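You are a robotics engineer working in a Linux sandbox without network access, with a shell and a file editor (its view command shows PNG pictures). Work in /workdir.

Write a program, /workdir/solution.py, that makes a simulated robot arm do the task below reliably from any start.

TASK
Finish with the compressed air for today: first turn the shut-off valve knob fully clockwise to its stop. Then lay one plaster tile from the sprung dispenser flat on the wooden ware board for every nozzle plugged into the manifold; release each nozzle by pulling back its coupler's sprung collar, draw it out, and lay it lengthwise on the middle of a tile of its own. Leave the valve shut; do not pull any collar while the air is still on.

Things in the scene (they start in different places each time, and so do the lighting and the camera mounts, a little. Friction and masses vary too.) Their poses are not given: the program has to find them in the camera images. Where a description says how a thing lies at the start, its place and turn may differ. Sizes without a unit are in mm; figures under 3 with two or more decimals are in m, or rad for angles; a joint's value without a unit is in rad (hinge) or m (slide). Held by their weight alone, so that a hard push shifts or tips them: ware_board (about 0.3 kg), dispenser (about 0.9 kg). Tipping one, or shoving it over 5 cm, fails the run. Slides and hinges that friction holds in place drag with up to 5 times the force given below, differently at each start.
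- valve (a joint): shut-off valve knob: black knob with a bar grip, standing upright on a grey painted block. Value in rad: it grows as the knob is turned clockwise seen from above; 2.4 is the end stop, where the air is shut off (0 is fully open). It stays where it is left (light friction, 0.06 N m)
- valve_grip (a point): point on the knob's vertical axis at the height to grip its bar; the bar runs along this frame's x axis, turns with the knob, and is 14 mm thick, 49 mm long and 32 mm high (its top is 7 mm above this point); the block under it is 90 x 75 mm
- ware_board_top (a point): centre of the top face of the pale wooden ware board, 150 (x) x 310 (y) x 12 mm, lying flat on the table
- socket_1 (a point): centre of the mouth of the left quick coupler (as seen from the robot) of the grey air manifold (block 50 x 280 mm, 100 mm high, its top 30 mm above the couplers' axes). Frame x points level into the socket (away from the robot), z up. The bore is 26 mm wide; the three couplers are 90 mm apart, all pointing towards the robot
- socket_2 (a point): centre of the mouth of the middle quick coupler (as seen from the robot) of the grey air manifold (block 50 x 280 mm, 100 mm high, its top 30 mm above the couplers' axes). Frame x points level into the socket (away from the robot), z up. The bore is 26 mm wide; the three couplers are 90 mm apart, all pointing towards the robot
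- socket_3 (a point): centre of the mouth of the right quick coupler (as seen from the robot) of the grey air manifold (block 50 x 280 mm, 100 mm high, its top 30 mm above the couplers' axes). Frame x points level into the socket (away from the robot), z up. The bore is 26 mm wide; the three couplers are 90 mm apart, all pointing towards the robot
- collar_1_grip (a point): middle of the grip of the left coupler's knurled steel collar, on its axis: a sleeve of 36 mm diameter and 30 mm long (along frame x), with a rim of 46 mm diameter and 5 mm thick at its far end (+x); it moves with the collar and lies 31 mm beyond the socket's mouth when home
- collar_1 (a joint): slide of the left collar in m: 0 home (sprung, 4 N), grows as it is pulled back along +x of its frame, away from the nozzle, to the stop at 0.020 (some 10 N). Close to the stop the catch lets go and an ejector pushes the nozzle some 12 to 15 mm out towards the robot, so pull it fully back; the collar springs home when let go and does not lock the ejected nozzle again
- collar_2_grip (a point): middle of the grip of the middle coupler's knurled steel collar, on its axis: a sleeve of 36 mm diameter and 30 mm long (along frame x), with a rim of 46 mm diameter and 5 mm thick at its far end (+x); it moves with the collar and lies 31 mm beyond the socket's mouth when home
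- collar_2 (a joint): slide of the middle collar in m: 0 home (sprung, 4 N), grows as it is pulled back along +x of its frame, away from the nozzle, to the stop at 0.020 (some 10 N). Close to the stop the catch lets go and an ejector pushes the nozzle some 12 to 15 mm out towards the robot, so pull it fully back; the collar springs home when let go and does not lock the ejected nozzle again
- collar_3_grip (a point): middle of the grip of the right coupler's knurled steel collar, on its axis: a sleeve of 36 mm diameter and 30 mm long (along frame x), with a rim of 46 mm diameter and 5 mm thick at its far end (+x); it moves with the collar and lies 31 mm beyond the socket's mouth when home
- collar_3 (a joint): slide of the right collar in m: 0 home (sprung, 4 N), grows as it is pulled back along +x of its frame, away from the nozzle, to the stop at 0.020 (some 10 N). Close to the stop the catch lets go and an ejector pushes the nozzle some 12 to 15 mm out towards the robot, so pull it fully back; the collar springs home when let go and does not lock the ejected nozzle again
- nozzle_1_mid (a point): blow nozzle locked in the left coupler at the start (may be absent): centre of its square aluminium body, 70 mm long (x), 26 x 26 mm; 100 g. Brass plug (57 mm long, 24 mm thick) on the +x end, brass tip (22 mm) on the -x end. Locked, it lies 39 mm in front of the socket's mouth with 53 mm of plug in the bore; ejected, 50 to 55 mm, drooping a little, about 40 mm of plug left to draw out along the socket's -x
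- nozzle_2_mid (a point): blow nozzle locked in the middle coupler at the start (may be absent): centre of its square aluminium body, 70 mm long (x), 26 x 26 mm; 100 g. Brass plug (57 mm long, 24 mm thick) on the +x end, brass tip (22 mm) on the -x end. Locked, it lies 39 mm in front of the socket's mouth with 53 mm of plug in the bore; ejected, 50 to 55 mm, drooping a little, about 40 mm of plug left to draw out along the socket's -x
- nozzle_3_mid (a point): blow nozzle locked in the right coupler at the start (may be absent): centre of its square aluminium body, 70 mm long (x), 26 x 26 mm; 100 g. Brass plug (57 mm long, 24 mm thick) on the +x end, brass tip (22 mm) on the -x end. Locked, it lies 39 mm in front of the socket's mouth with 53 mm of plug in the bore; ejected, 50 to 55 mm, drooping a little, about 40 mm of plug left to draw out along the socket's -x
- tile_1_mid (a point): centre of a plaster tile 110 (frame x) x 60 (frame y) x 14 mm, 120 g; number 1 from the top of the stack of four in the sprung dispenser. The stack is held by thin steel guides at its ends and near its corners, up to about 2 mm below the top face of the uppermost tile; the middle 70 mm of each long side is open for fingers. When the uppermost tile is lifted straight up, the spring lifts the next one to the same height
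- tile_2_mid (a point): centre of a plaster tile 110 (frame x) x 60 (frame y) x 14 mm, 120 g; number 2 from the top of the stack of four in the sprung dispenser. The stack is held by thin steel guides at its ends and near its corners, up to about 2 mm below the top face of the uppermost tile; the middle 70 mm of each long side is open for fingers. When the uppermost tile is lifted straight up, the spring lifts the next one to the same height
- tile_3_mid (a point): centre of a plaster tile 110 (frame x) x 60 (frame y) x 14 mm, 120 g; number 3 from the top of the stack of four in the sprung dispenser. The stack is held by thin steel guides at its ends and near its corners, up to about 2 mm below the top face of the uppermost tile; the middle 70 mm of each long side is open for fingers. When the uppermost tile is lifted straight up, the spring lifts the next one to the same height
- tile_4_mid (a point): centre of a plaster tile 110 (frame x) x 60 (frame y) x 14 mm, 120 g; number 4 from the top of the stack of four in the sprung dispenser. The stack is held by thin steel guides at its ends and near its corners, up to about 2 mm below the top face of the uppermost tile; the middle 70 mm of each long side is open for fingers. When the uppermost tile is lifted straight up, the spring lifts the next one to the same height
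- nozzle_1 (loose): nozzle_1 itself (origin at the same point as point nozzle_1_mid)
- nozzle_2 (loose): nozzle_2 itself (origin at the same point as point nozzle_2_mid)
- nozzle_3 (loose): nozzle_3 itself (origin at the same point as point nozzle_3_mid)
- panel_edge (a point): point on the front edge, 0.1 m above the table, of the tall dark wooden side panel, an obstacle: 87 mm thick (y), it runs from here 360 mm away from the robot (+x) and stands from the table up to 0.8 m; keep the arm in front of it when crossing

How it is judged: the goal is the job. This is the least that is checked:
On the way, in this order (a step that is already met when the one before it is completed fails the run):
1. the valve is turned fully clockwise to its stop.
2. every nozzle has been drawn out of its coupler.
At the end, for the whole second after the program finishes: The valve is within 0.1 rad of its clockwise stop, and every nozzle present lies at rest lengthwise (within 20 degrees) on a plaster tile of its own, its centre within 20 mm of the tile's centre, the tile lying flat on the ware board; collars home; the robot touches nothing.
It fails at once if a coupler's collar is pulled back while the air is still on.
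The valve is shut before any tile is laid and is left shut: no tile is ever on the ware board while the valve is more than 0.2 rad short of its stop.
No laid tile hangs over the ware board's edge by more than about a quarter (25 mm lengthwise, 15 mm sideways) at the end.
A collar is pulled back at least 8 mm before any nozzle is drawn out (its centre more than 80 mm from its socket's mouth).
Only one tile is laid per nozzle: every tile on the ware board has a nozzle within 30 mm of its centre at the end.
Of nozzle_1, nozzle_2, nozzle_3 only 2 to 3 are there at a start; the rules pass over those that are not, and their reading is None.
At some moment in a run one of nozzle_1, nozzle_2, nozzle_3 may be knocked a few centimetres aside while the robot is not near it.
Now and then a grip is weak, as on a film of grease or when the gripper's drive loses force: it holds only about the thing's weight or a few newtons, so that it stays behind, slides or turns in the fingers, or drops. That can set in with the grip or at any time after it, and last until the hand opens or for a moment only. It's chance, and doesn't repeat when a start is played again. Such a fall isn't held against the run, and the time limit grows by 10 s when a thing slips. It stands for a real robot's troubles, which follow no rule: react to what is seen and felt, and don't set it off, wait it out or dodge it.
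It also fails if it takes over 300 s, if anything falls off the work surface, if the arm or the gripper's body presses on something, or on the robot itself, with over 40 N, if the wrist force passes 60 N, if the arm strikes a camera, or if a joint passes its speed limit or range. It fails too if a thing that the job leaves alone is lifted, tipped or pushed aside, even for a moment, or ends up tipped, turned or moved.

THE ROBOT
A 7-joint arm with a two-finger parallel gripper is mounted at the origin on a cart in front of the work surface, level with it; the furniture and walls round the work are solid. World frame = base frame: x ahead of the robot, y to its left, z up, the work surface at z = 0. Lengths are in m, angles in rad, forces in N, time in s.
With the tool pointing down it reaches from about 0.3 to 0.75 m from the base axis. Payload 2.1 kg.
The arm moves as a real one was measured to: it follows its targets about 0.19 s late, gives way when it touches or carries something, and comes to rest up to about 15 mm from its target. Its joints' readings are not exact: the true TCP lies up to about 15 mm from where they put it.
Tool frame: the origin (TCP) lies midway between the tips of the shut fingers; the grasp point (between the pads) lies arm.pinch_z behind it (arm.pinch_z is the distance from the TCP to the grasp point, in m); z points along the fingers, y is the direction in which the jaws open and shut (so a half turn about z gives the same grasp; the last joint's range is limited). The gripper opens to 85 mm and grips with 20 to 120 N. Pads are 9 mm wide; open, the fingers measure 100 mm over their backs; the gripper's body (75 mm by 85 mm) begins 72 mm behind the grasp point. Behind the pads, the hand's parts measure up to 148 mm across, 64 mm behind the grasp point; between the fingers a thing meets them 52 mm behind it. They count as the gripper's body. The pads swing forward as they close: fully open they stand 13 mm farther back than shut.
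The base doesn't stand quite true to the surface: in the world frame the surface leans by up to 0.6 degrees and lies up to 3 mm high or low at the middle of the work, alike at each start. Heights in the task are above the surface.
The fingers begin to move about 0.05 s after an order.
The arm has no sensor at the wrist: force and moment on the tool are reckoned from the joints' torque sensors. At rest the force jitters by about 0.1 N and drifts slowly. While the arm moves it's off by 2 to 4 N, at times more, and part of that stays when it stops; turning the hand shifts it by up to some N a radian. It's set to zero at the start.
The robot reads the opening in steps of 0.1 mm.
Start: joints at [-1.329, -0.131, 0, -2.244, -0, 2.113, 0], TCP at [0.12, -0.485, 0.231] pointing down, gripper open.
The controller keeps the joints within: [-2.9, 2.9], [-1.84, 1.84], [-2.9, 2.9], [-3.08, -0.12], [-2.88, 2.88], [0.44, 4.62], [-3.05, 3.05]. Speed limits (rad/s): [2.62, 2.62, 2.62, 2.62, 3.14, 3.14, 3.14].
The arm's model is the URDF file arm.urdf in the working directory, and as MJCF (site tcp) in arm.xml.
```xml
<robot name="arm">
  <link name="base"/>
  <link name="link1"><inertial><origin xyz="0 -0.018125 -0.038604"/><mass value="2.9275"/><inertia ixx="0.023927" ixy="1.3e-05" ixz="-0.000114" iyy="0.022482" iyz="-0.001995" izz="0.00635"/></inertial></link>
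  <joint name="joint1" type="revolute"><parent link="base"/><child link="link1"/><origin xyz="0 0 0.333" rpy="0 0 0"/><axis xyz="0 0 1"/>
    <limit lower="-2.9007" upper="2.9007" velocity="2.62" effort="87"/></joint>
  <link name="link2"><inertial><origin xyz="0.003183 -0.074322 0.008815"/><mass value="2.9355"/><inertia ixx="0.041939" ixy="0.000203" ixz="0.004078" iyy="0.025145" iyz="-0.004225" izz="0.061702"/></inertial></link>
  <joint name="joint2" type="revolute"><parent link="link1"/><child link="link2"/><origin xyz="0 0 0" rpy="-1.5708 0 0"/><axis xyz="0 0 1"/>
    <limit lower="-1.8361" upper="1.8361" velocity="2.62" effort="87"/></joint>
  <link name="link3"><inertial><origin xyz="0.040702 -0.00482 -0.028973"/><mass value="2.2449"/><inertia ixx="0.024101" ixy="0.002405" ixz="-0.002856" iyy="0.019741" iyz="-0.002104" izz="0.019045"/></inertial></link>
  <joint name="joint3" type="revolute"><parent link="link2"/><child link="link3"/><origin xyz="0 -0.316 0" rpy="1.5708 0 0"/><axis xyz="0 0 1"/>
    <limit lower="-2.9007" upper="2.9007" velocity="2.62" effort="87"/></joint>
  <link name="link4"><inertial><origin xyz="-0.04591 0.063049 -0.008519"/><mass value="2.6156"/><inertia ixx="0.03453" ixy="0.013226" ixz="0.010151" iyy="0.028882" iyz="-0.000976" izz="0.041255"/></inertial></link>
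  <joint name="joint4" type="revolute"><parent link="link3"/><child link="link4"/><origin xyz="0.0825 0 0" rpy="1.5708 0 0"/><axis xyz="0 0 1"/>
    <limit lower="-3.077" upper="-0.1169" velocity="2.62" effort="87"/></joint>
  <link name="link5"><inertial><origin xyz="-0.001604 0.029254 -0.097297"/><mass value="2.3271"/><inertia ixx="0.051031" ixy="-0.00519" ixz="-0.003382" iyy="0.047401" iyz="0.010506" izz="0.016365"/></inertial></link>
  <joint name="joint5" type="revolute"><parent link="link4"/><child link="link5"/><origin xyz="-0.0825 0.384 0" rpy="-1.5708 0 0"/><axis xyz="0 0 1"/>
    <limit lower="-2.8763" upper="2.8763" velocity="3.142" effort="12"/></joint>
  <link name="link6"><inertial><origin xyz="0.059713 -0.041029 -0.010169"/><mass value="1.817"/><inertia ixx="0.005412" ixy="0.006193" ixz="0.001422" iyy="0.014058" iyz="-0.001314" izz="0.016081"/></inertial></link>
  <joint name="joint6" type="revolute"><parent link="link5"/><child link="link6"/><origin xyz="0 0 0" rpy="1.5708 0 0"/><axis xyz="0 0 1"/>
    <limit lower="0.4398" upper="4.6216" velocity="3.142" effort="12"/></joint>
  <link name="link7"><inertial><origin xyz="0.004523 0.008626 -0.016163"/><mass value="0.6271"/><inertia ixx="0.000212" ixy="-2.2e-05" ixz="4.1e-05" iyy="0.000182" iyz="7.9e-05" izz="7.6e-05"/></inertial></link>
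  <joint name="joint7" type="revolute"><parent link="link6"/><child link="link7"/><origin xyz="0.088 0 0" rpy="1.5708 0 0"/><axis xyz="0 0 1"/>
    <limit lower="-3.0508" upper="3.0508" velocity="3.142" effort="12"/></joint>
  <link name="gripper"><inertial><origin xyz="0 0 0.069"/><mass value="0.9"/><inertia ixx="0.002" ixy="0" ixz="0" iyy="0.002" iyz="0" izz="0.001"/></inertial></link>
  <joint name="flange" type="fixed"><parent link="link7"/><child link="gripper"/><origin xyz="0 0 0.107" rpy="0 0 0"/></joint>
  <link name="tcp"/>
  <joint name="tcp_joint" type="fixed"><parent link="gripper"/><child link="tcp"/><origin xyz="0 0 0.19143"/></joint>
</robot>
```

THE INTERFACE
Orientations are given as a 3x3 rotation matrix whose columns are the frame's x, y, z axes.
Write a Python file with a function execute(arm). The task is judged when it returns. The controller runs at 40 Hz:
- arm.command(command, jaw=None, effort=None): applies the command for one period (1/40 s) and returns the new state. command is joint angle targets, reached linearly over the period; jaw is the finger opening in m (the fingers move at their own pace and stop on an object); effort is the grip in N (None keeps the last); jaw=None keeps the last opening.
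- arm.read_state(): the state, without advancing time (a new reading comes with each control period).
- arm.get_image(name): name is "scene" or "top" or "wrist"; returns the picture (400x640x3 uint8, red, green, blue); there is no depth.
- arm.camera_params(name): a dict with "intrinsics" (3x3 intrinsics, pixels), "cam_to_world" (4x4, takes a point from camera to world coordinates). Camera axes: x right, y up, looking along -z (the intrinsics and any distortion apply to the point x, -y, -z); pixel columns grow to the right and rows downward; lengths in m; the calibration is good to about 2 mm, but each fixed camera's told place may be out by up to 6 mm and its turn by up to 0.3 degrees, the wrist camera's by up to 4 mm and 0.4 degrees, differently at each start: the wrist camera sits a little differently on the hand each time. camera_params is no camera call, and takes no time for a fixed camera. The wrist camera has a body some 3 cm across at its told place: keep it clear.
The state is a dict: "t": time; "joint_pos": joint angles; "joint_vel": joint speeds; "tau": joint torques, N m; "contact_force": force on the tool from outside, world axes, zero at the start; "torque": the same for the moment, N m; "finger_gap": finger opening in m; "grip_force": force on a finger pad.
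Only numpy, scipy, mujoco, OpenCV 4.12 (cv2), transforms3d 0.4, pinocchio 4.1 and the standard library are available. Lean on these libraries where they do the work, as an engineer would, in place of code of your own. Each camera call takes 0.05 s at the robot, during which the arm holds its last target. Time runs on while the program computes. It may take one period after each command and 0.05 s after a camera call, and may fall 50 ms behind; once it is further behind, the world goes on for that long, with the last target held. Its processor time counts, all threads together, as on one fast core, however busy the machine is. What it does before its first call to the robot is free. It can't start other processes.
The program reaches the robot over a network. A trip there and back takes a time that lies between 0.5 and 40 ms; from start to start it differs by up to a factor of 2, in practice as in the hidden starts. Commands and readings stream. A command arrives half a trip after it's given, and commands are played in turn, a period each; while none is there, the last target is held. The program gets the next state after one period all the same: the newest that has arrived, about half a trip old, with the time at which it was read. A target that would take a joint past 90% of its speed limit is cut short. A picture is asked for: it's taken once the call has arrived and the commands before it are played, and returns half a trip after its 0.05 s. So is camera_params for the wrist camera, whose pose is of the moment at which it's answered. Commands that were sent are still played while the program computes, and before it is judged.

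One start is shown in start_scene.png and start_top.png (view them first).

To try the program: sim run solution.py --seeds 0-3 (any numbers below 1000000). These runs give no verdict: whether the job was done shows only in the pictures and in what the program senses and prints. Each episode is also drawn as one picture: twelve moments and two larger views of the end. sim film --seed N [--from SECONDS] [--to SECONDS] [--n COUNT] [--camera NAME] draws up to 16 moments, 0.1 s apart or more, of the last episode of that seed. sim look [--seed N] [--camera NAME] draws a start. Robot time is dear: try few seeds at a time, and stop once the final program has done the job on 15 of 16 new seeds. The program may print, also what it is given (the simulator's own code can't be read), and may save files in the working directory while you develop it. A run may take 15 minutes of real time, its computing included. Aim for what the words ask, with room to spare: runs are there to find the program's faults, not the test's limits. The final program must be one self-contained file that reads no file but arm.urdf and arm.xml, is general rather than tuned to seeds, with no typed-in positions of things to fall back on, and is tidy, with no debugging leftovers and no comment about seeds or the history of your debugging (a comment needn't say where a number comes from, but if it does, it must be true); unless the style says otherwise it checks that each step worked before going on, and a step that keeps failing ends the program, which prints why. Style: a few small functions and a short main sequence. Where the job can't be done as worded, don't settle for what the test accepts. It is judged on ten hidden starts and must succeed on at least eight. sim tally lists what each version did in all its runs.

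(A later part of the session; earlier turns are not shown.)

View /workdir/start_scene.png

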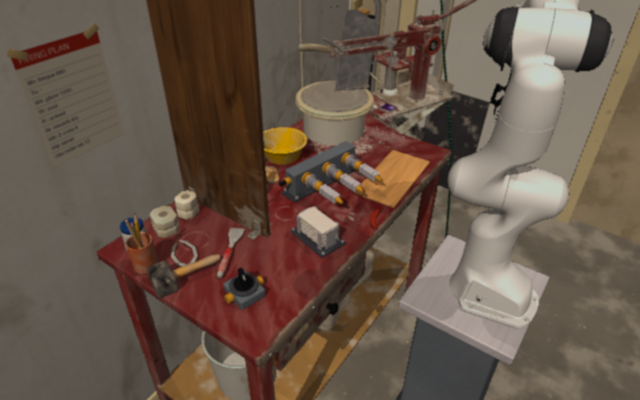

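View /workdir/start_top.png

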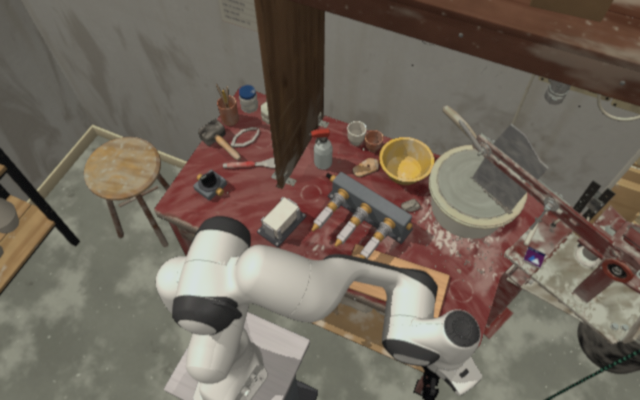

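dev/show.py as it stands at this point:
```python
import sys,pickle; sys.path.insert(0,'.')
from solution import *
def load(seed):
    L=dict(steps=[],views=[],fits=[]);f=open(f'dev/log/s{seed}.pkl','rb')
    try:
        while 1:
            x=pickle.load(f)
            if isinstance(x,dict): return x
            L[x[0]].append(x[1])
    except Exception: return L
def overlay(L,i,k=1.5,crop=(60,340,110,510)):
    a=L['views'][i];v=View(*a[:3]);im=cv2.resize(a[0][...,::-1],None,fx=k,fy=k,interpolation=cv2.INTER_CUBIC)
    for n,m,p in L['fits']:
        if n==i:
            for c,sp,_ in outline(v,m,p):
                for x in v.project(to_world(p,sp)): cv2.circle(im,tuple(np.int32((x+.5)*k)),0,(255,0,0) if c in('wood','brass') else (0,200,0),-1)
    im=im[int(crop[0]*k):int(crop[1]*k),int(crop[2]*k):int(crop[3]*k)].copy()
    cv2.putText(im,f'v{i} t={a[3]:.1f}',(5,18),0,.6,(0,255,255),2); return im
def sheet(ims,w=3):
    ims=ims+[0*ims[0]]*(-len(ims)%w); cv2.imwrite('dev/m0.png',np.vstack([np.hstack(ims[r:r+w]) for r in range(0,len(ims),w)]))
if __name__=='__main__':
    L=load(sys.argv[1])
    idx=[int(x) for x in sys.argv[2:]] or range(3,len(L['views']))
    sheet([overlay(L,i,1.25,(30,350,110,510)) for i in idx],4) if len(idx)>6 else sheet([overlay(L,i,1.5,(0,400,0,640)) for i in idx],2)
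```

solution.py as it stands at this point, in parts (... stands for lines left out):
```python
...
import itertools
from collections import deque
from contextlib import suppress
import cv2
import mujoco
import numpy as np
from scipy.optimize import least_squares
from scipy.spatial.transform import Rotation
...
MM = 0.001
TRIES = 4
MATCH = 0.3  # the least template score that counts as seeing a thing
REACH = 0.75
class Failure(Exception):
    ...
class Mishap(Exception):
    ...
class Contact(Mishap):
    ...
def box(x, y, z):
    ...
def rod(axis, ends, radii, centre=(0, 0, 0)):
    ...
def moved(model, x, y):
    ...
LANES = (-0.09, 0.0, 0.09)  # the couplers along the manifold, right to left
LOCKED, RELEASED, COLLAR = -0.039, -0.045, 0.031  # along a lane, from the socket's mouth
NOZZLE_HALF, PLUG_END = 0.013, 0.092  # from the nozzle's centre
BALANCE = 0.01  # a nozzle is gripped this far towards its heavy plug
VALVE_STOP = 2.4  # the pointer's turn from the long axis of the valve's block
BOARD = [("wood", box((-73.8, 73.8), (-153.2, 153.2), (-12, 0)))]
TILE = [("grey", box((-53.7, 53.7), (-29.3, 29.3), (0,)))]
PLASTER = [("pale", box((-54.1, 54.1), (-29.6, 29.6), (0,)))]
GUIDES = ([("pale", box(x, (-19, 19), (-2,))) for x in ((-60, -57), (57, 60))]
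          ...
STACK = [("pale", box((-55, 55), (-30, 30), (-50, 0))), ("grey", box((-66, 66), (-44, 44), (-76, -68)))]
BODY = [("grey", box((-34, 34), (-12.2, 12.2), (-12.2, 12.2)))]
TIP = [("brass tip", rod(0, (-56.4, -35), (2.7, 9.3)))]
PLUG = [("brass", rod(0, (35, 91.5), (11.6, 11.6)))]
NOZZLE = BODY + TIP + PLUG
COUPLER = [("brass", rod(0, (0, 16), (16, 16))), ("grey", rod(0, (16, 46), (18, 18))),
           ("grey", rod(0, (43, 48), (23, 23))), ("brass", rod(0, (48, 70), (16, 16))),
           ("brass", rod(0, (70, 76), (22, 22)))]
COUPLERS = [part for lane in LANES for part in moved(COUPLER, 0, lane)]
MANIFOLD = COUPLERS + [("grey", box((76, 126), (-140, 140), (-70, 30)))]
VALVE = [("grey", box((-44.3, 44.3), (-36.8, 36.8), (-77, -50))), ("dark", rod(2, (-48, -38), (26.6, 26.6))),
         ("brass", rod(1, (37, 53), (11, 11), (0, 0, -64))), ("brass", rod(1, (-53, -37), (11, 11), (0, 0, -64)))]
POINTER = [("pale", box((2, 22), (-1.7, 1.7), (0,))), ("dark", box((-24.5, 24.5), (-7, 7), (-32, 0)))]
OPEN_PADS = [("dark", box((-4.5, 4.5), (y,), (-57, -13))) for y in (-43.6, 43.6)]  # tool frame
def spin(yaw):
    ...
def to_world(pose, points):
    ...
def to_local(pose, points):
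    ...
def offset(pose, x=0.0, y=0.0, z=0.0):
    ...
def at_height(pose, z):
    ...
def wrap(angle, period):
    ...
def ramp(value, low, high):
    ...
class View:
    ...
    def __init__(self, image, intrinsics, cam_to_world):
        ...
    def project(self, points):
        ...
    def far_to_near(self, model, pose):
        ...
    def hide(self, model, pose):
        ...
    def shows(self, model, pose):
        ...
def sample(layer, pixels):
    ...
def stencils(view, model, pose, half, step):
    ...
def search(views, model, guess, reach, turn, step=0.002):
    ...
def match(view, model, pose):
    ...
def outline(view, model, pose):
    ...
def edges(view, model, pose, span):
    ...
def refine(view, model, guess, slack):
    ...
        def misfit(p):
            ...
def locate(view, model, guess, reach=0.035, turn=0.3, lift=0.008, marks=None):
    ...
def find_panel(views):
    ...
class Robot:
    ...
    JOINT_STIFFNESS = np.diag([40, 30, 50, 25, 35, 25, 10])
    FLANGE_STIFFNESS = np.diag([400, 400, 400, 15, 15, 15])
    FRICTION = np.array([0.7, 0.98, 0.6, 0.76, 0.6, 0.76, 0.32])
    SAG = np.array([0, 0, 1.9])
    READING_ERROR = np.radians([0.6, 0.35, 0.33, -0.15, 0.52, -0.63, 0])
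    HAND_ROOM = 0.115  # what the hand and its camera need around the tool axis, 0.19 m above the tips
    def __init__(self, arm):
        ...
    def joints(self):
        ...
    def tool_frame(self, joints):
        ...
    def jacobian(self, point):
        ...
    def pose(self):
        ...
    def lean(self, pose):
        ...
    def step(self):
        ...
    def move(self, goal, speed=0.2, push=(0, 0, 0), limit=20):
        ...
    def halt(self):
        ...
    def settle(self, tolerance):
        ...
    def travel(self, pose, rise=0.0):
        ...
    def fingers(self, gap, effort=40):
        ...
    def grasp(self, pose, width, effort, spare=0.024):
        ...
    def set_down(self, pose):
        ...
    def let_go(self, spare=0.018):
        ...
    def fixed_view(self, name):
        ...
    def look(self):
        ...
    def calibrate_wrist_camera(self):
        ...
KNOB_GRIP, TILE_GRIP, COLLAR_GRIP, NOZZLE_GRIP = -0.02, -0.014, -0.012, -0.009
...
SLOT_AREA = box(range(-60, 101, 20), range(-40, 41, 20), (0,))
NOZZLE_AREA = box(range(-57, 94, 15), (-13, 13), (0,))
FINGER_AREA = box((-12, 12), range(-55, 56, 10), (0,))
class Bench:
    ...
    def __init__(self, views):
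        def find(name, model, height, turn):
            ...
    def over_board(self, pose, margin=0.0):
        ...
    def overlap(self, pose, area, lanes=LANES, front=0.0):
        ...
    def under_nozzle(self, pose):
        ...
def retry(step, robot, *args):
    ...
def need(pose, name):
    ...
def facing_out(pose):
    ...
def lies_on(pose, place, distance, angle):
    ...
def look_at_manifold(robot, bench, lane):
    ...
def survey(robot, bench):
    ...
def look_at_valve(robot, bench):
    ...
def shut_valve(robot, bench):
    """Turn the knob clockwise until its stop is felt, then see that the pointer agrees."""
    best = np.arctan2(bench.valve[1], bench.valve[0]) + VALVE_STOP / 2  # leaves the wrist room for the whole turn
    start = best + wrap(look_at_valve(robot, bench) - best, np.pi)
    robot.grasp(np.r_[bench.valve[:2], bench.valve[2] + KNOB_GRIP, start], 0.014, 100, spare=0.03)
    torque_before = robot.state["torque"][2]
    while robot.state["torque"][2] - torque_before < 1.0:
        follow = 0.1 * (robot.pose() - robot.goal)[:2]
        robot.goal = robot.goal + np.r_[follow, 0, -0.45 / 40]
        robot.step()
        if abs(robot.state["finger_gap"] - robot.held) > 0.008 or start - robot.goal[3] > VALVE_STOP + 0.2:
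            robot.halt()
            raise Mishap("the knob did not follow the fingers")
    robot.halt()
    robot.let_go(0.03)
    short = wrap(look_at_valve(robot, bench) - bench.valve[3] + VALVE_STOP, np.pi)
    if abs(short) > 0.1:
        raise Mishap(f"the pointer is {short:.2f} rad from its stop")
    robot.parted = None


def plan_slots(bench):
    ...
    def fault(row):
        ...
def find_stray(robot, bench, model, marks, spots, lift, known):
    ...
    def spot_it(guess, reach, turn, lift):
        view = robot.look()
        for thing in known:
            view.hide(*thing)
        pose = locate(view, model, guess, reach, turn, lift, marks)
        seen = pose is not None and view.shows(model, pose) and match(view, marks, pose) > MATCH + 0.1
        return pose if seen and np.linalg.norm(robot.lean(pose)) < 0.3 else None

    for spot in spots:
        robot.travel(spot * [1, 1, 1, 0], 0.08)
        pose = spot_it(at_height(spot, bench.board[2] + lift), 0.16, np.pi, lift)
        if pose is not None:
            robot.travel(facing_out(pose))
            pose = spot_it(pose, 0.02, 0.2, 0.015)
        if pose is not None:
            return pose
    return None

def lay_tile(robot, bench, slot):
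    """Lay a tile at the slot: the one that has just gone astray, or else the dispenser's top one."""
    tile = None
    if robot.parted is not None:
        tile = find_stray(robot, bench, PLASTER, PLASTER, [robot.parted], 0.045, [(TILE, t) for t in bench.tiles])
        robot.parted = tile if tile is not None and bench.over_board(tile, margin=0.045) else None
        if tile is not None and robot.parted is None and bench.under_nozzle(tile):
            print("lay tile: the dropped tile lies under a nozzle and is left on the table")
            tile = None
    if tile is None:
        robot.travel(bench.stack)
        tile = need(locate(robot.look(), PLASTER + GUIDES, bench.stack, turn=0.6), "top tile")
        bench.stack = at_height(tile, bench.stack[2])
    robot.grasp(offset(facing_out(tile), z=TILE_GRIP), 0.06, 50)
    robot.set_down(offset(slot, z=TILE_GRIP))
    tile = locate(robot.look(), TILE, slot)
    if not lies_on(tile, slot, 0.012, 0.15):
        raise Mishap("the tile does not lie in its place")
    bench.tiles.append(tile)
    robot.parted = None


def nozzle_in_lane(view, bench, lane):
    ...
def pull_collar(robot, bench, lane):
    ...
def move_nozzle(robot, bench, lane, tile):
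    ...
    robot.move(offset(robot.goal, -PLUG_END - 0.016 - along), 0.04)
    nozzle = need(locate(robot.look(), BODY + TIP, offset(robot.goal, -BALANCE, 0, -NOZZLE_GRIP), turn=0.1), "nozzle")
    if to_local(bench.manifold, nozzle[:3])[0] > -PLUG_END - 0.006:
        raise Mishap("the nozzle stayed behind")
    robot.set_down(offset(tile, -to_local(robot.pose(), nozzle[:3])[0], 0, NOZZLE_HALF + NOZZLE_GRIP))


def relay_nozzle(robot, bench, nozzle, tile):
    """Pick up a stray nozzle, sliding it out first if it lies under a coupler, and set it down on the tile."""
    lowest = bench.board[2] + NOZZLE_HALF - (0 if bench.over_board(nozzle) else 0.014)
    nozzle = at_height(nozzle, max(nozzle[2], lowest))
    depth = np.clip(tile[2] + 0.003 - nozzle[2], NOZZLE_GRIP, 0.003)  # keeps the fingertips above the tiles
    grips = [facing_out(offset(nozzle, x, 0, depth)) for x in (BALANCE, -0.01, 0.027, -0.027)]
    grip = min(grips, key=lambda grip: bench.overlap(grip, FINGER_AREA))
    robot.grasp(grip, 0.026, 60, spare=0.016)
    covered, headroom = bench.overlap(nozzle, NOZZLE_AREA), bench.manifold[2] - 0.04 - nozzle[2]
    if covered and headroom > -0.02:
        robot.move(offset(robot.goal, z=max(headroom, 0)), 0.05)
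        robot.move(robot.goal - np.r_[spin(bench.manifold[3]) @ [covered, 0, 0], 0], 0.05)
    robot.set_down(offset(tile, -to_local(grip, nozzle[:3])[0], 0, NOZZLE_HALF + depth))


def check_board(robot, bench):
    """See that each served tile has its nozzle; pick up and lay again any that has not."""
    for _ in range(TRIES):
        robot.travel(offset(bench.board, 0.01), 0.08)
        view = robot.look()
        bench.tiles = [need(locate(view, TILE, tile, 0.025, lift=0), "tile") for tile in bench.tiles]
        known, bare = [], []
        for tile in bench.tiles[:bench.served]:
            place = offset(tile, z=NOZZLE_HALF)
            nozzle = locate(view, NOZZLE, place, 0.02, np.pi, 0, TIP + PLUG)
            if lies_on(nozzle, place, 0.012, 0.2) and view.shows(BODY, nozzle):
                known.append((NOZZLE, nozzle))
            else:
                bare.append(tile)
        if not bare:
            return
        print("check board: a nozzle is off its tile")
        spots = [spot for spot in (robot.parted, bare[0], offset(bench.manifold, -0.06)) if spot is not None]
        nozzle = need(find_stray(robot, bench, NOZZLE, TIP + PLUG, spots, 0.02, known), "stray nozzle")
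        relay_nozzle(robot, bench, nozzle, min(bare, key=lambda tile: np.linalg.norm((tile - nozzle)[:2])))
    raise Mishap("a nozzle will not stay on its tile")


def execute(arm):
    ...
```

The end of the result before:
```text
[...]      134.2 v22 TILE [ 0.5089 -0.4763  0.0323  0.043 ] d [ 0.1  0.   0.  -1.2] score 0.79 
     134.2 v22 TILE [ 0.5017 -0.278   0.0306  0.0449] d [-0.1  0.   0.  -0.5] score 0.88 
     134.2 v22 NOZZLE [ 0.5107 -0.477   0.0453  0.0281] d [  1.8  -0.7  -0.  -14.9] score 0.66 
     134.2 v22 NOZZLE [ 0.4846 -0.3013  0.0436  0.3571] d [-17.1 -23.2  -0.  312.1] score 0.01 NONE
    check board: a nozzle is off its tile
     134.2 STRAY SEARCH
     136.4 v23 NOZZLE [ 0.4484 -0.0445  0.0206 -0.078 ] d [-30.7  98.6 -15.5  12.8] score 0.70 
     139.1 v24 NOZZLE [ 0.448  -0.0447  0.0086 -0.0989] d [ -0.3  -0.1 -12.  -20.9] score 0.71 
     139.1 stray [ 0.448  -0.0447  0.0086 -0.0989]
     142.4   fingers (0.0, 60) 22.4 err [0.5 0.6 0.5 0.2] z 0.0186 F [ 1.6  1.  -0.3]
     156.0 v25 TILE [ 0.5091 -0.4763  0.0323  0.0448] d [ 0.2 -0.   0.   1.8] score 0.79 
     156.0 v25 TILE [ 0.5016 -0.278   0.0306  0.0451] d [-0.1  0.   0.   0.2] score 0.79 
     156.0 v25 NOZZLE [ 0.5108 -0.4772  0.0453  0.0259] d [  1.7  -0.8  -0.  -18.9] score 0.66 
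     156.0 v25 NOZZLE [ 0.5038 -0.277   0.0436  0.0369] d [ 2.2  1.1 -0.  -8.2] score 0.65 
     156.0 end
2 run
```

```bash
cd /workdir && python dev/show.py 16 8 9 15 19 23 25; sim tally | tail -3
```

View /workdir/dev/m0.png

```text
version 10, dev/logged.py: 4 runs, on seeds 1-2,7,16; peak wrist force 22 N, highest fall 635 mm, largest shift of a thing to be left alone 0 mm
version 11, dev/logged.py: 2 runs, on seeds 7,16; peak wrist force 22 N, highest fall 83 mm, largest shift of a thing to be left alone 0 mm
The program as it stands hasn't run.
```

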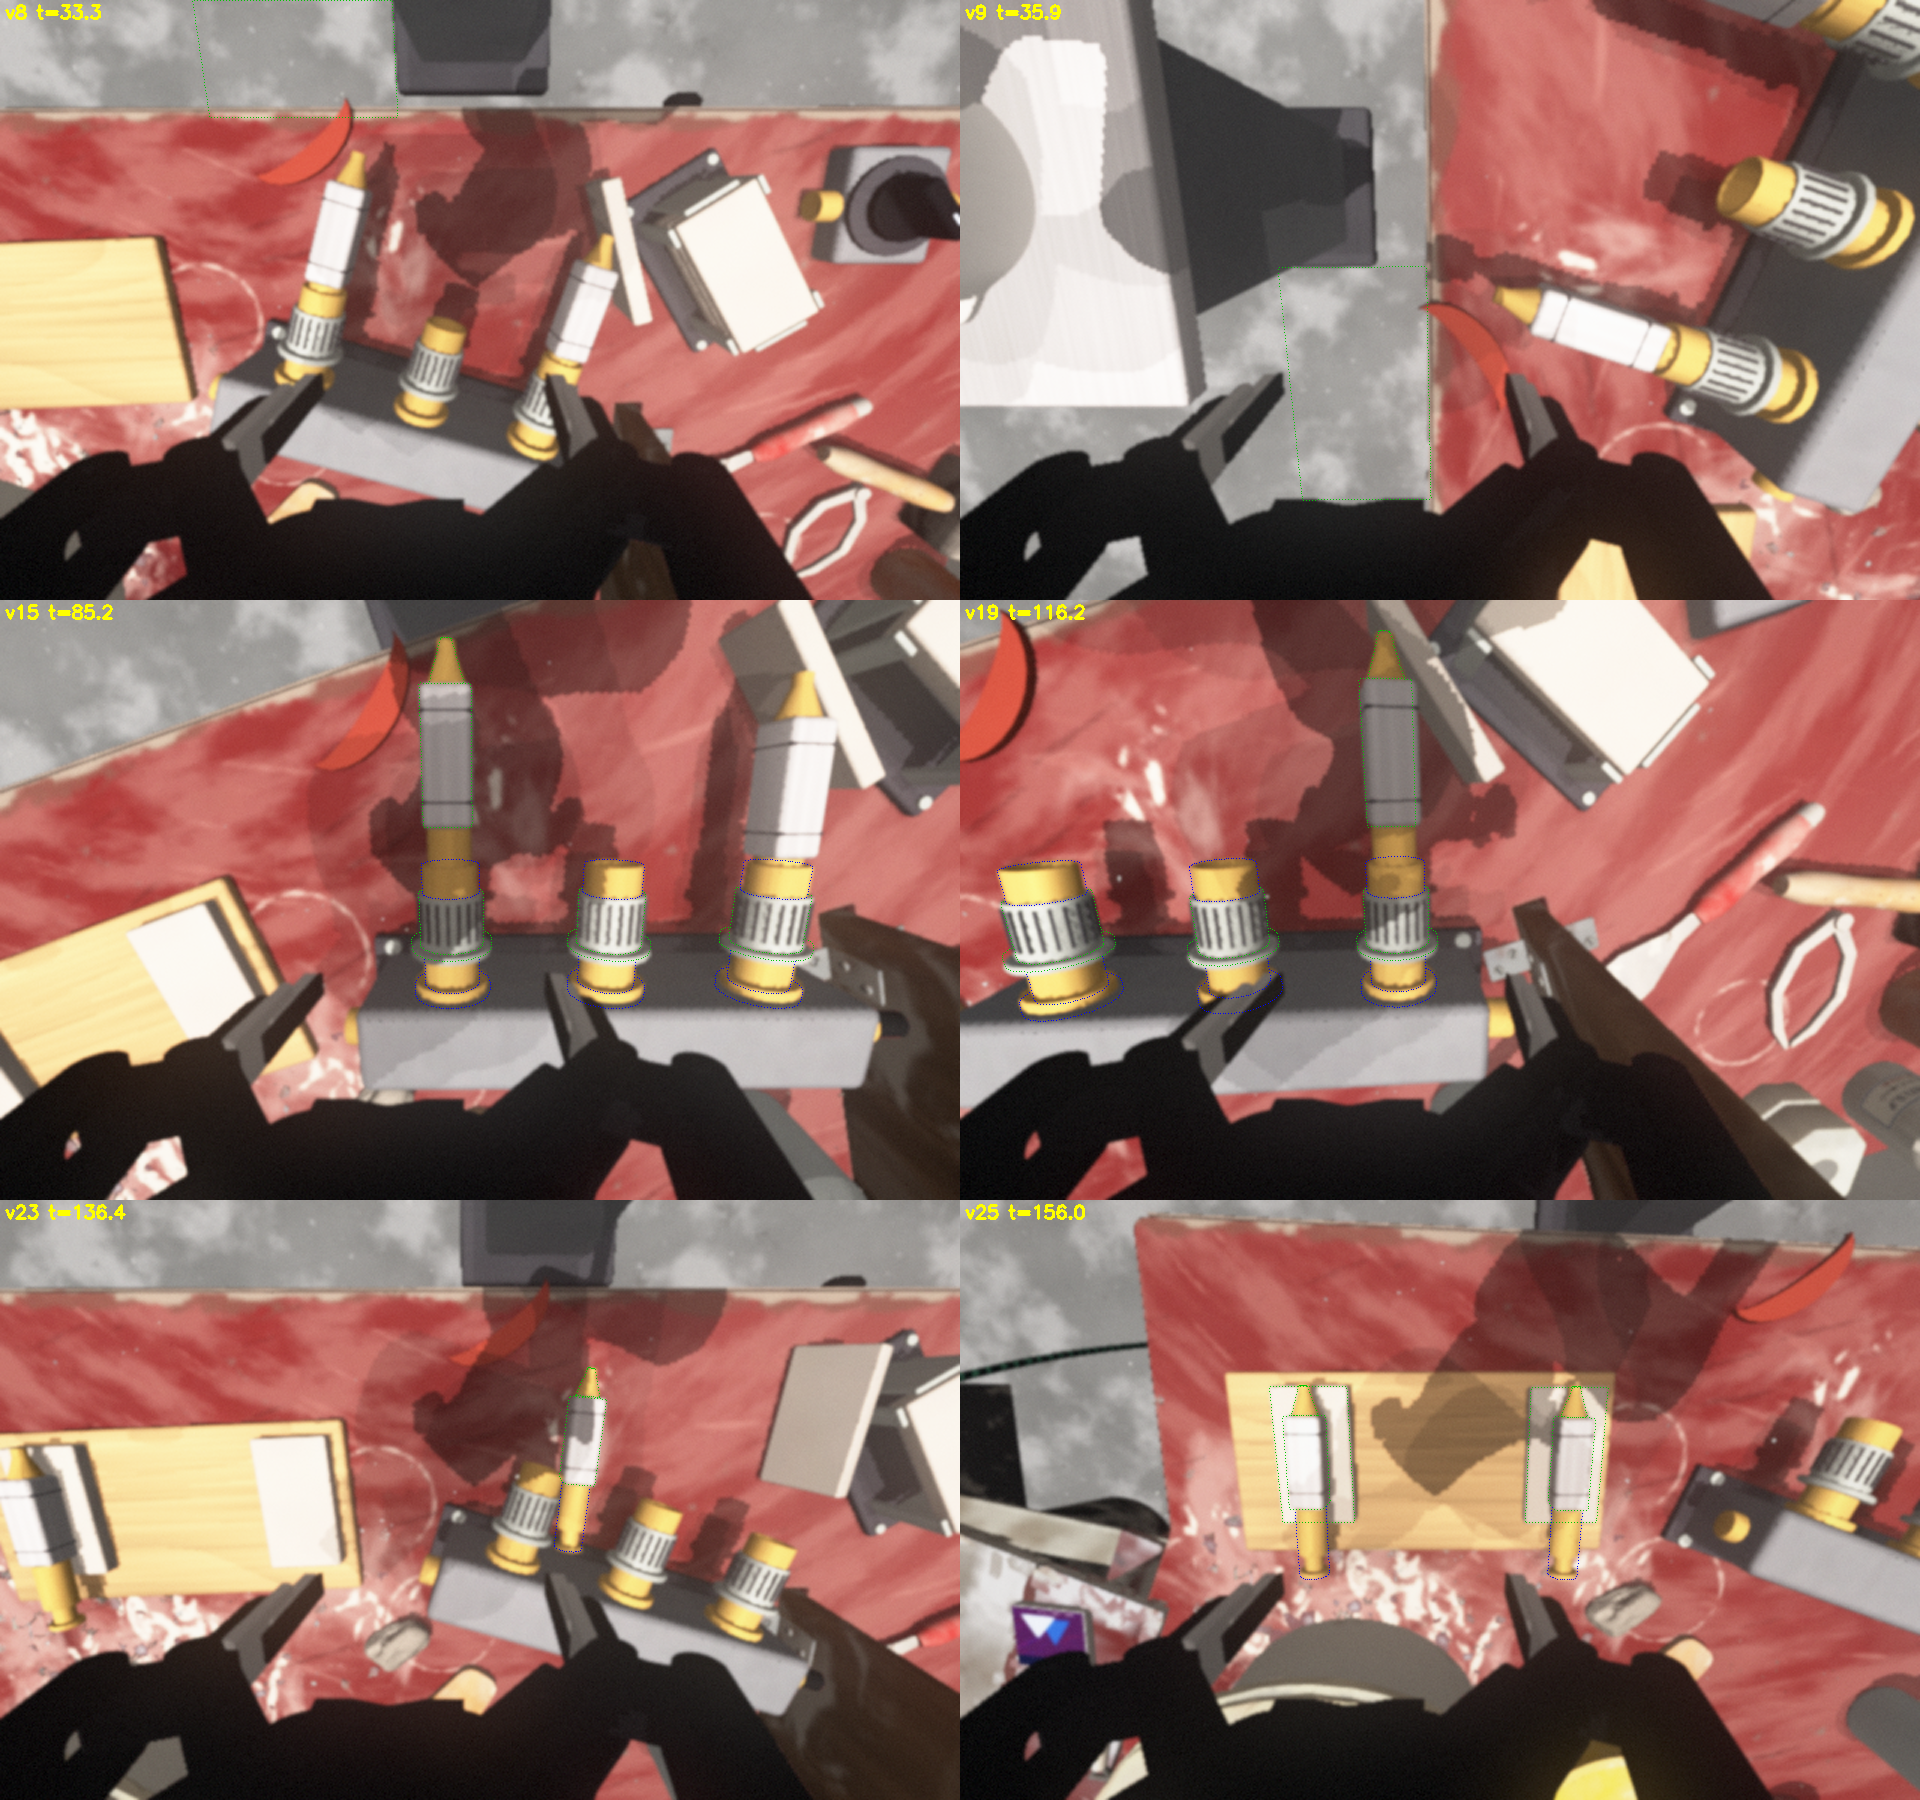

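```bash
cd /workdir && python - <<'P'
s=open('solution.py').read()
def rep(a,b):
    global s
    assert s.count(a)==1,a
    s=s.replace(a,b)
rep('''        pose = spot_it(at_height(spot, bench.board[2] + lift), 0.16, np.pi, lift)
        if pose is not None:
            robot.travel(facing_out(pose))
            pose = spot_it(pose, 0.02, 0.2, 0.015)
        if pose is not None:
            return pose
    return None
''','''        first = spot_it(at_height(spot, bench.board[2] + lift), 0.16, np.pi, lift)
        if first is None:
            continue
        robot.travel(facing_out(first))
        second = spot_it(first, 0.02, 0.2, 0.015)
        if second is not None and np.linalg.norm((second - first)[:2]) < 0.012:  # a chance pattern shifts with the view
            return second
    return None
''')
rep('''        if tile is not None and robot.parted is None and bench.under_nozzle(tile):
            print("lay tile: the dropped tile lies under a nozzle and is left on the table")
            tile = None
''','''        if tile is None or (robot.parted is None and bench.under_nozzle(tile)):
            print("lay tile: no stray tile can be picked up, so the dispenser's top one is taken")
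            tile = None
''')
rep('''                robot.parted = None
''' if False else '''            robot.parted = None
    except (Failure, Mishap) as reason:''','''            robot.parted = None
        print(f"Done: the valve is shut and {bench.served} nozzles lie on their tiles")
    except (Failure, Mishap) as reason:''')
rep("def relay_nozzle(","def recover_nozzle(")
rep("        relay_nozzle(","        recover_nozzle(")
open('solution.py','w').write(s)
P
awk 'length>120{print FILENAME": "FNR}' solution.py; python -m pyflakes solution.py 2>&1 | head; sed -n '438,720p' solution.py
```

```text

# ---------------------------------------------------------------- the job
# Where the tool's centre point goes, in height above the thing's own origin.
KNOB_GRIP, TILE_GRIP, COLLAR_GRIP, NOZZLE_GRIP = -0.02, -0.014, -0.012, -0.009
# The room taken by a tile with its nozzle and the fingers, by a nozzle, and by the fingers round a nozzle.
SLOT_AREA = box(range(-60, 101, 20), range(-40, 41, 20), (0,))
NOZZLE_AREA = box(range(-57, 94, 15), (-13, 13), (0,))
FINGER_AREA = box((-12, 12), range(-55, 56, 10), (0,))


class Bench:
    """Where things are, as last seen."""

    def __init__(self, views):
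        def find(name, model, height, turn):
            pose, score = search(views, model, np.array([0.5, 0, height, 0]), (0.2, 0.55), turn, 0.004)
            if score < 0.22:
                raise Failure(f"the {name} was not found")
            return pose

        self.panel = find_panel(views)
        self.valve = find("valve", VALVE, 0.074, np.pi / 2)
        self.stack = find("dispenser", STACK, 0.074, np.pi / 2)
        self.manifold = find("manifold", MANIFOLD, 0.07, 0.8)
        self.board = find("ware board", BOARD, 0.012, np.pi / 2)
        self.plugged = []  # lanes that still hold a nozzle
        self.tiles = []  # tiles on the board
        self.served = 0  # how many of them should have a nozzle by now

    def over_board(self, pose, margin=0.0):
        return (abs(to_local(self.board, pose[:3])[:2]) < np.array([0.075, 0.155]) + margin).all()

    def overlap(self, pose, area, lanes=LANES, front=0.0):
        """How far an area about the pose reaches into any of the lanes, which begin at x = front."""
        x, y, _ = to_local(self.manifold, to_world(pose, area)).T
        return max([0] + [(x - front + 0.01)[abs(y - lane) < 0.05].max(initial=0) for lane in lanes])

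    def under_nozzle(self, pose):
        return pose[2] < self.manifold[2] + 0.02 and self.overlap(pose, SLOT_AREA, self.plugged, -0.11) > 0


def retry(step, robot, *args):
    """Run the step until it gets through without a mishap."""
    name = step.__name__.replace("_", " ")
    for _ in range(TRIES):
        try:
            return step(robot, *args)
        except Mishap as mishap:
            print(f"{name}: {mishap}")
            robot.let_go()
    raise Failure(f"'{name}' failed {TRIES} times")


def need(pose, name):
    if pose is None:
        raise Mishap(f"the {name} is not where it was expected")
    return pose


def facing_out(pose):
    """The same grasp with the wrist camera on the robot's side."""
    return np.r_[pose[:3], wrap(pose[3], np.pi)]


def lies_on(pose, place, distance, angle):
    near = pose is not None and np.linalg.norm((pose - place)[:2]) < distance and abs(pose[2] - place[2]) < 0.008
    return near and abs(wrap(pose[3] - place[3], np.pi)) < angle


def look_at_manifold(robot, bench, lane):
    robot.travel(offset(bench.manifold, COLLAR, lane), 0.01)
    view = robot.look()
    bench.manifold = need(locate(view, COUPLERS, bench.manifold, turn=0.2), "manifold")
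    return view


def survey(robot, bench):
    """Measure the board and the manifold from close by, and see which couplers hold a nozzle."""
    robot.travel(bench.board, 0.05)
    bench.board = need(locate(robot.look(), BOARD, bench.board), "ware board")
    view = look_at_manifold(robot, bench, 0)
    robot.cruise = bench.manifold[2] + 0.06
    bench.plugged = [lane for lane in LANES if nozzle_in_lane(view, bench, lane) is not None]
    if not bench.plugged:
        raise Mishap("no nozzle is seen in the manifold")


def look_at_valve(robot, bench):
    """The direction of the knob's white pointer."""
    robot.travel(bench.valve * [1, 1, 1, 0], 0.01)
    view = robot.look()
    bench.valve = need(locate(view, VALVE, bench.valve), "valve")
    rough, _ = search([view], POINTER, bench.valve, 0.004, np.pi, 0.0007)
    return refine(view, POINTER[:1], rough, (0.005, 0.005, 0.001, 0.3))[3]


def shut_valve(robot, bench):
    """Turn the knob clockwise until its stop is felt, then see that the pointer agrees."""
    best = np.arctan2(bench.valve[1], bench.valve[0]) + VALVE_STOP / 2  # leaves the wrist room for the whole turn
    start = best + wrap(look_at_valve(robot, bench) - best, np.pi)
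    robot.grasp(np.r_[bench.valve[:2], bench.valve[2] + KNOB_GRIP, start], 0.014, 100, spare=0.03)
    torque_before = robot.state["torque"][2]
    while robot.state["torque"][2] - torque_before < 1.0:
        follow = 0.1 * (robot.pose() - robot.goal)[:2]
        robot.goal = robot.goal + np.r_[follow, 0, -0.45 / 40]
        robot.step()
        if abs(robot.state["finger_gap"] - robot.held) > 0.008 or start - robot.goal[3] > VALVE_STOP + 0.2:
            robot.halt()
            raise Mishap("the knob did not follow the fingers")
    robot.halt()
    robot.let_go(0.03)
    short = wrap(look_at_valve(robot, bench) - bench.valve[3] + VALVE_STOP, np.pi)
    if abs(short) > 0.1:
        raise Mishap(f"the pointer is {short:.2f} rad from its stop")
    robot.parted = None


def plan_slots(bench):
    """Places for the tiles' top faces, right to left: clear of the manifold, in reach and well apart."""
    count = len(bench.plugged)
    rows = [[offset(bench.board, -0.01, y, 0.014) for y in np.linspace(right, left, count)]
            for left in np.arange(0.115, -0.05, -0.005)
            for right in np.arange(left - 0.075 * (count - 1), -0.116, -0.005)]
    rows = [row for row in rows if not bench.overlap(row[-1], SLOT_AREA)]
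    if not rows:
        raise Failure("the manifold leaves no room for the tiles on the board")

    def fault(row):
        too_far = max(np.linalg.norm(row[0][:2]) - REACH + 0.005, 0)
        return 10 * too_far + abs(np.linalg.norm(row[-1] - row[0]) - 0.2) - 0.1 * row[0][1]

    return min(rows, key=fault)


def find_stray(robot, bench, model, marks, spots, lift, known):
    """Look down on each spot in turn for a loose thing other than the known (model, pose) ones."""
    known = known + [(MANIFOLD, bench.manifold), (VALVE, bench.valve), (STACK, bench.stack)]
    known += [(BODY + TIP, offset(bench.manifold, LOCKED, lane)) for lane in bench.plugged]

    def spot_it(guess, reach, turn, lift):
        view = robot.look()
        for thing in known:
            view.hide(*thing)
        pose = locate(view, model, guess, reach, turn, lift, marks)
        seen = pose is not None and view.shows(model, pose) and match(view, marks, pose) > MATCH + 0.1
        return pose if seen and np.linalg.norm(robot.lean(pose)) < 0.3 else None

    for spot in spots:
        robot.travel(spot * [1, 1, 1, 0], 0.08)
        first = spot_it(at_height(spot, bench.board[2] + lift), 0.16, np.pi, lift)
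        if first is None:
            continue
        robot.travel(facing_out(first))
        second = spot_it(first, 0.02, 0.2, 0.015)
        if second is not None and np.linalg.norm((second - first)[:2]) < 0.012:  # a chance pattern shifts with the view
            return second
    return None


def lay_tile(robot, bench, slot):
    """Lay a tile at the slot: the one that has just gone astray, or else the dispenser's top one."""
    tile = None
    if robot.parted is not None:
        tile = find_stray(robot, bench, PLASTER, PLASTER, [robot.parted], 0.045, [(TILE, t) for t in bench.tiles])
        robot.parted = tile if tile is not None and bench.over_board(tile, margin=0.045) else None
        if tile is None or (robot.parted is None and bench.under_nozzle(tile)):
            print("lay tile: no stray tile can be picked up, so the dispenser's top one is taken")
            tile = None
    if tile is None:
        robot.travel(bench.stack)
        tile = need(locate(robot.look(), PLASTER + GUIDES, bench.stack, turn=0.6), "top tile")
        bench.stack = at_height(tile, bench.stack[2])
    robot.grasp(offset(facing_out(tile), z=TILE_GRIP), 0.06, 50)
    robot.set_down(offset(slot, z=TILE_GRIP))
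    tile = locate(robot.look(), TILE, slot)
    if not lies_on(tile, slot, 0.012, 0.15):
        raise Mishap("the tile does not lie in its place")
    bench.tiles.append(tile)
    robot.parted = None


def nozzle_in_lane(view, bench, lane):
    """How far along the lane its nozzle lies, or None if the coupler is empty."""
    pose = locate(view, BODY + TIP, offset(bench.manifold, -0.06, lane), 0.03, 0.1)
    if pose is None or not view.shows(BODY + TIP, pose):
        return None
    along, across, up = to_local(bench.manifold, pose[:3])
    return along if abs(across - lane) < 0.015 and up > -0.03 else None


def pull_collar(robot, bench, lane):
    robot.grasp(offset(bench.manifold, COLLAR, lane, COLLAR_GRIP), 0.036, 60)
    home = robot.goal
    robot.move(offset(home, 0.028), 0.03, push=spin(home[3]) @ [12, 0, 0], limit=35)
    robot.move(home, 0.05, limit=35)
    robot.let_go()


def move_nozzle(robot, bench, lane, tile):
    """Release the lane's nozzle, draw it out and set it down on the tile."""
    along = nozzle_in_lane(look_at_manifold(robot, bench, lane), bench, lane)
    if along is None:
        return
    if along > RELEASED:
        pull_collar(robot, bench, lane)
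        along = need(nozzle_in_lane(look_at_manifold(robot, bench, lane), bench, lane), "nozzle")
        if along > RELEASED:
            raise Mishap("the nozzle is still locked")
    droop = along * 0.002 / max(PLUG_END + along, 0.008)  # from the plug's play in the bore
    robot.grasp(offset(bench.manifold, along + BALANCE, lane, droop + NOZZLE_GRIP), 0.026, 60)
    robot.move(offset(robot.goal, -PLUG_END - 0.016 - along), 0.04)
    nozzle = need(locate(robot.look(), BODY + TIP, offset(robot.goal, -BALANCE, 0, -NOZZLE_GRIP), turn=0.1), "nozzle")
    if to_local(bench.manifold, nozzle[:3])[0] > -PLUG_END - 0.006:
        raise Mishap("the nozzle stayed behind")
    robot.set_down(offset(tile, -to_local(robot.pose(), nozzle[:3])[0], 0, NOZZLE_HALF + NOZZLE_GRIP))


def recover_nozzle(robot, bench, nozzle, tile):
    """Pick up a stray nozzle, sliding it out first if it lies under a coupler, and set it down on the tile."""
    lowest = bench.board[2] + NOZZLE_HALF - (0 if bench.over_board(nozzle) else 0.014)
    nozzle = at_height(nozzle, max(nozzle[2], lowest))
    depth = np.clip(tile[2] + 0.003 - nozzle[2], NOZZLE_GRIP, 0.003)  # keeps the fingertips above the tiles
    grips = [facing_out(offset(nozzle, x, 0, depth)) for x in (BALANCE, -0.01, 0.027, -0.027)]
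    grip = min(grips, key=lambda grip: bench.overlap(grip, FINGER_AREA))
    robot.grasp(grip, 0.026, 60, spare=0.016)
    covered, headroom = bench.overlap(nozzle, NOZZLE_AREA), bench.manifold[2] - 0.04 - nozzle[2]
    if covered and headroom > -0.02:
        robot.move(offset(robot.goal, z=max(headroom, 0)), 0.05)
        robot.move(robot.goal - np.r_[spin(bench.manifold[3]) @ [covered, 0, 0], 0], 0.05)
    robot.set_down(offset(tile, -to_local(grip, nozzle[:3])[0], 0, NOZZLE_HALF + depth))


def check_board(robot, bench):
    """See that each served tile has its nozzle; pick up and lay again any that has not."""
    for _ in range(TRIES):
        robot.travel(offset(bench.board, 0.01), 0.08)
        view = robot.look()
        bench.tiles = [need(locate(view, TILE, tile, 0.025, lift=0), "tile") for tile in bench.tiles]
        known, bare = [], []
        for tile in bench.tiles[:bench.served]:
            place = offset(tile, z=NOZZLE_HALF)
            nozzle = locate(view, NOZZLE, place, 0.02, np.pi, 0, TIP + PLUG)
            if lies_on(nozzle, place, 0.012, 0.2) and view.shows(BODY, nozzle):
                known.append((NOZZLE, nozzle))
            else:
                bare.append(tile)
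        if not bare:
            return
        print("check board: a nozzle is off its tile")
        spots = [spot for spot in (robot.parted, bare[0], offset(bench.manifold, -0.06)) if spot is not None]
        nozzle = need(find_stray(robot, bench, NOZZLE, TIP + PLUG, spots, 0.02, known), "stray nozzle")
        recover_nozzle(robot, bench, nozzle, min(bare, key=lambda tile: np.linalg.norm((tile - nozzle)[:2])))
    raise Mishap("a nozzle will not stay on its tile")


def execute(arm):
    robot = Robot(arm)
    try:
        bench = Bench([robot.fixed_view("scene"), robot.fixed_view("top")])
        robot.panel, robot.cruise = bench.panel, bench.manifold[2] + 0.07
        retry(survey, robot, bench)
        slots = plan_slots(bench)
        retry(shut_valve, robot, bench)
        while bench.plugged:
            # A place that lies under a plugged nozzle gets its tile once that nozzle is gone.
            while slots and (len(bench.tiles) == bench.served or not bench.under_nozzle(slots[0])):
                retry(lay_tile, robot, bench, slots.pop(0))
            retry(move_nozzle, robot, bench, bench.plugged.pop(0), bench.tiles[bench.served])
            bench.served += 1
            retry(check_board, robot, bench)
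            robot.parted = None
        print(f"Done: the valve is shut and {bench.served} nozzles lie on their tiles")
    except (Failure, Mishap) as reason:
        print(f"Stopped: {reason}")
```

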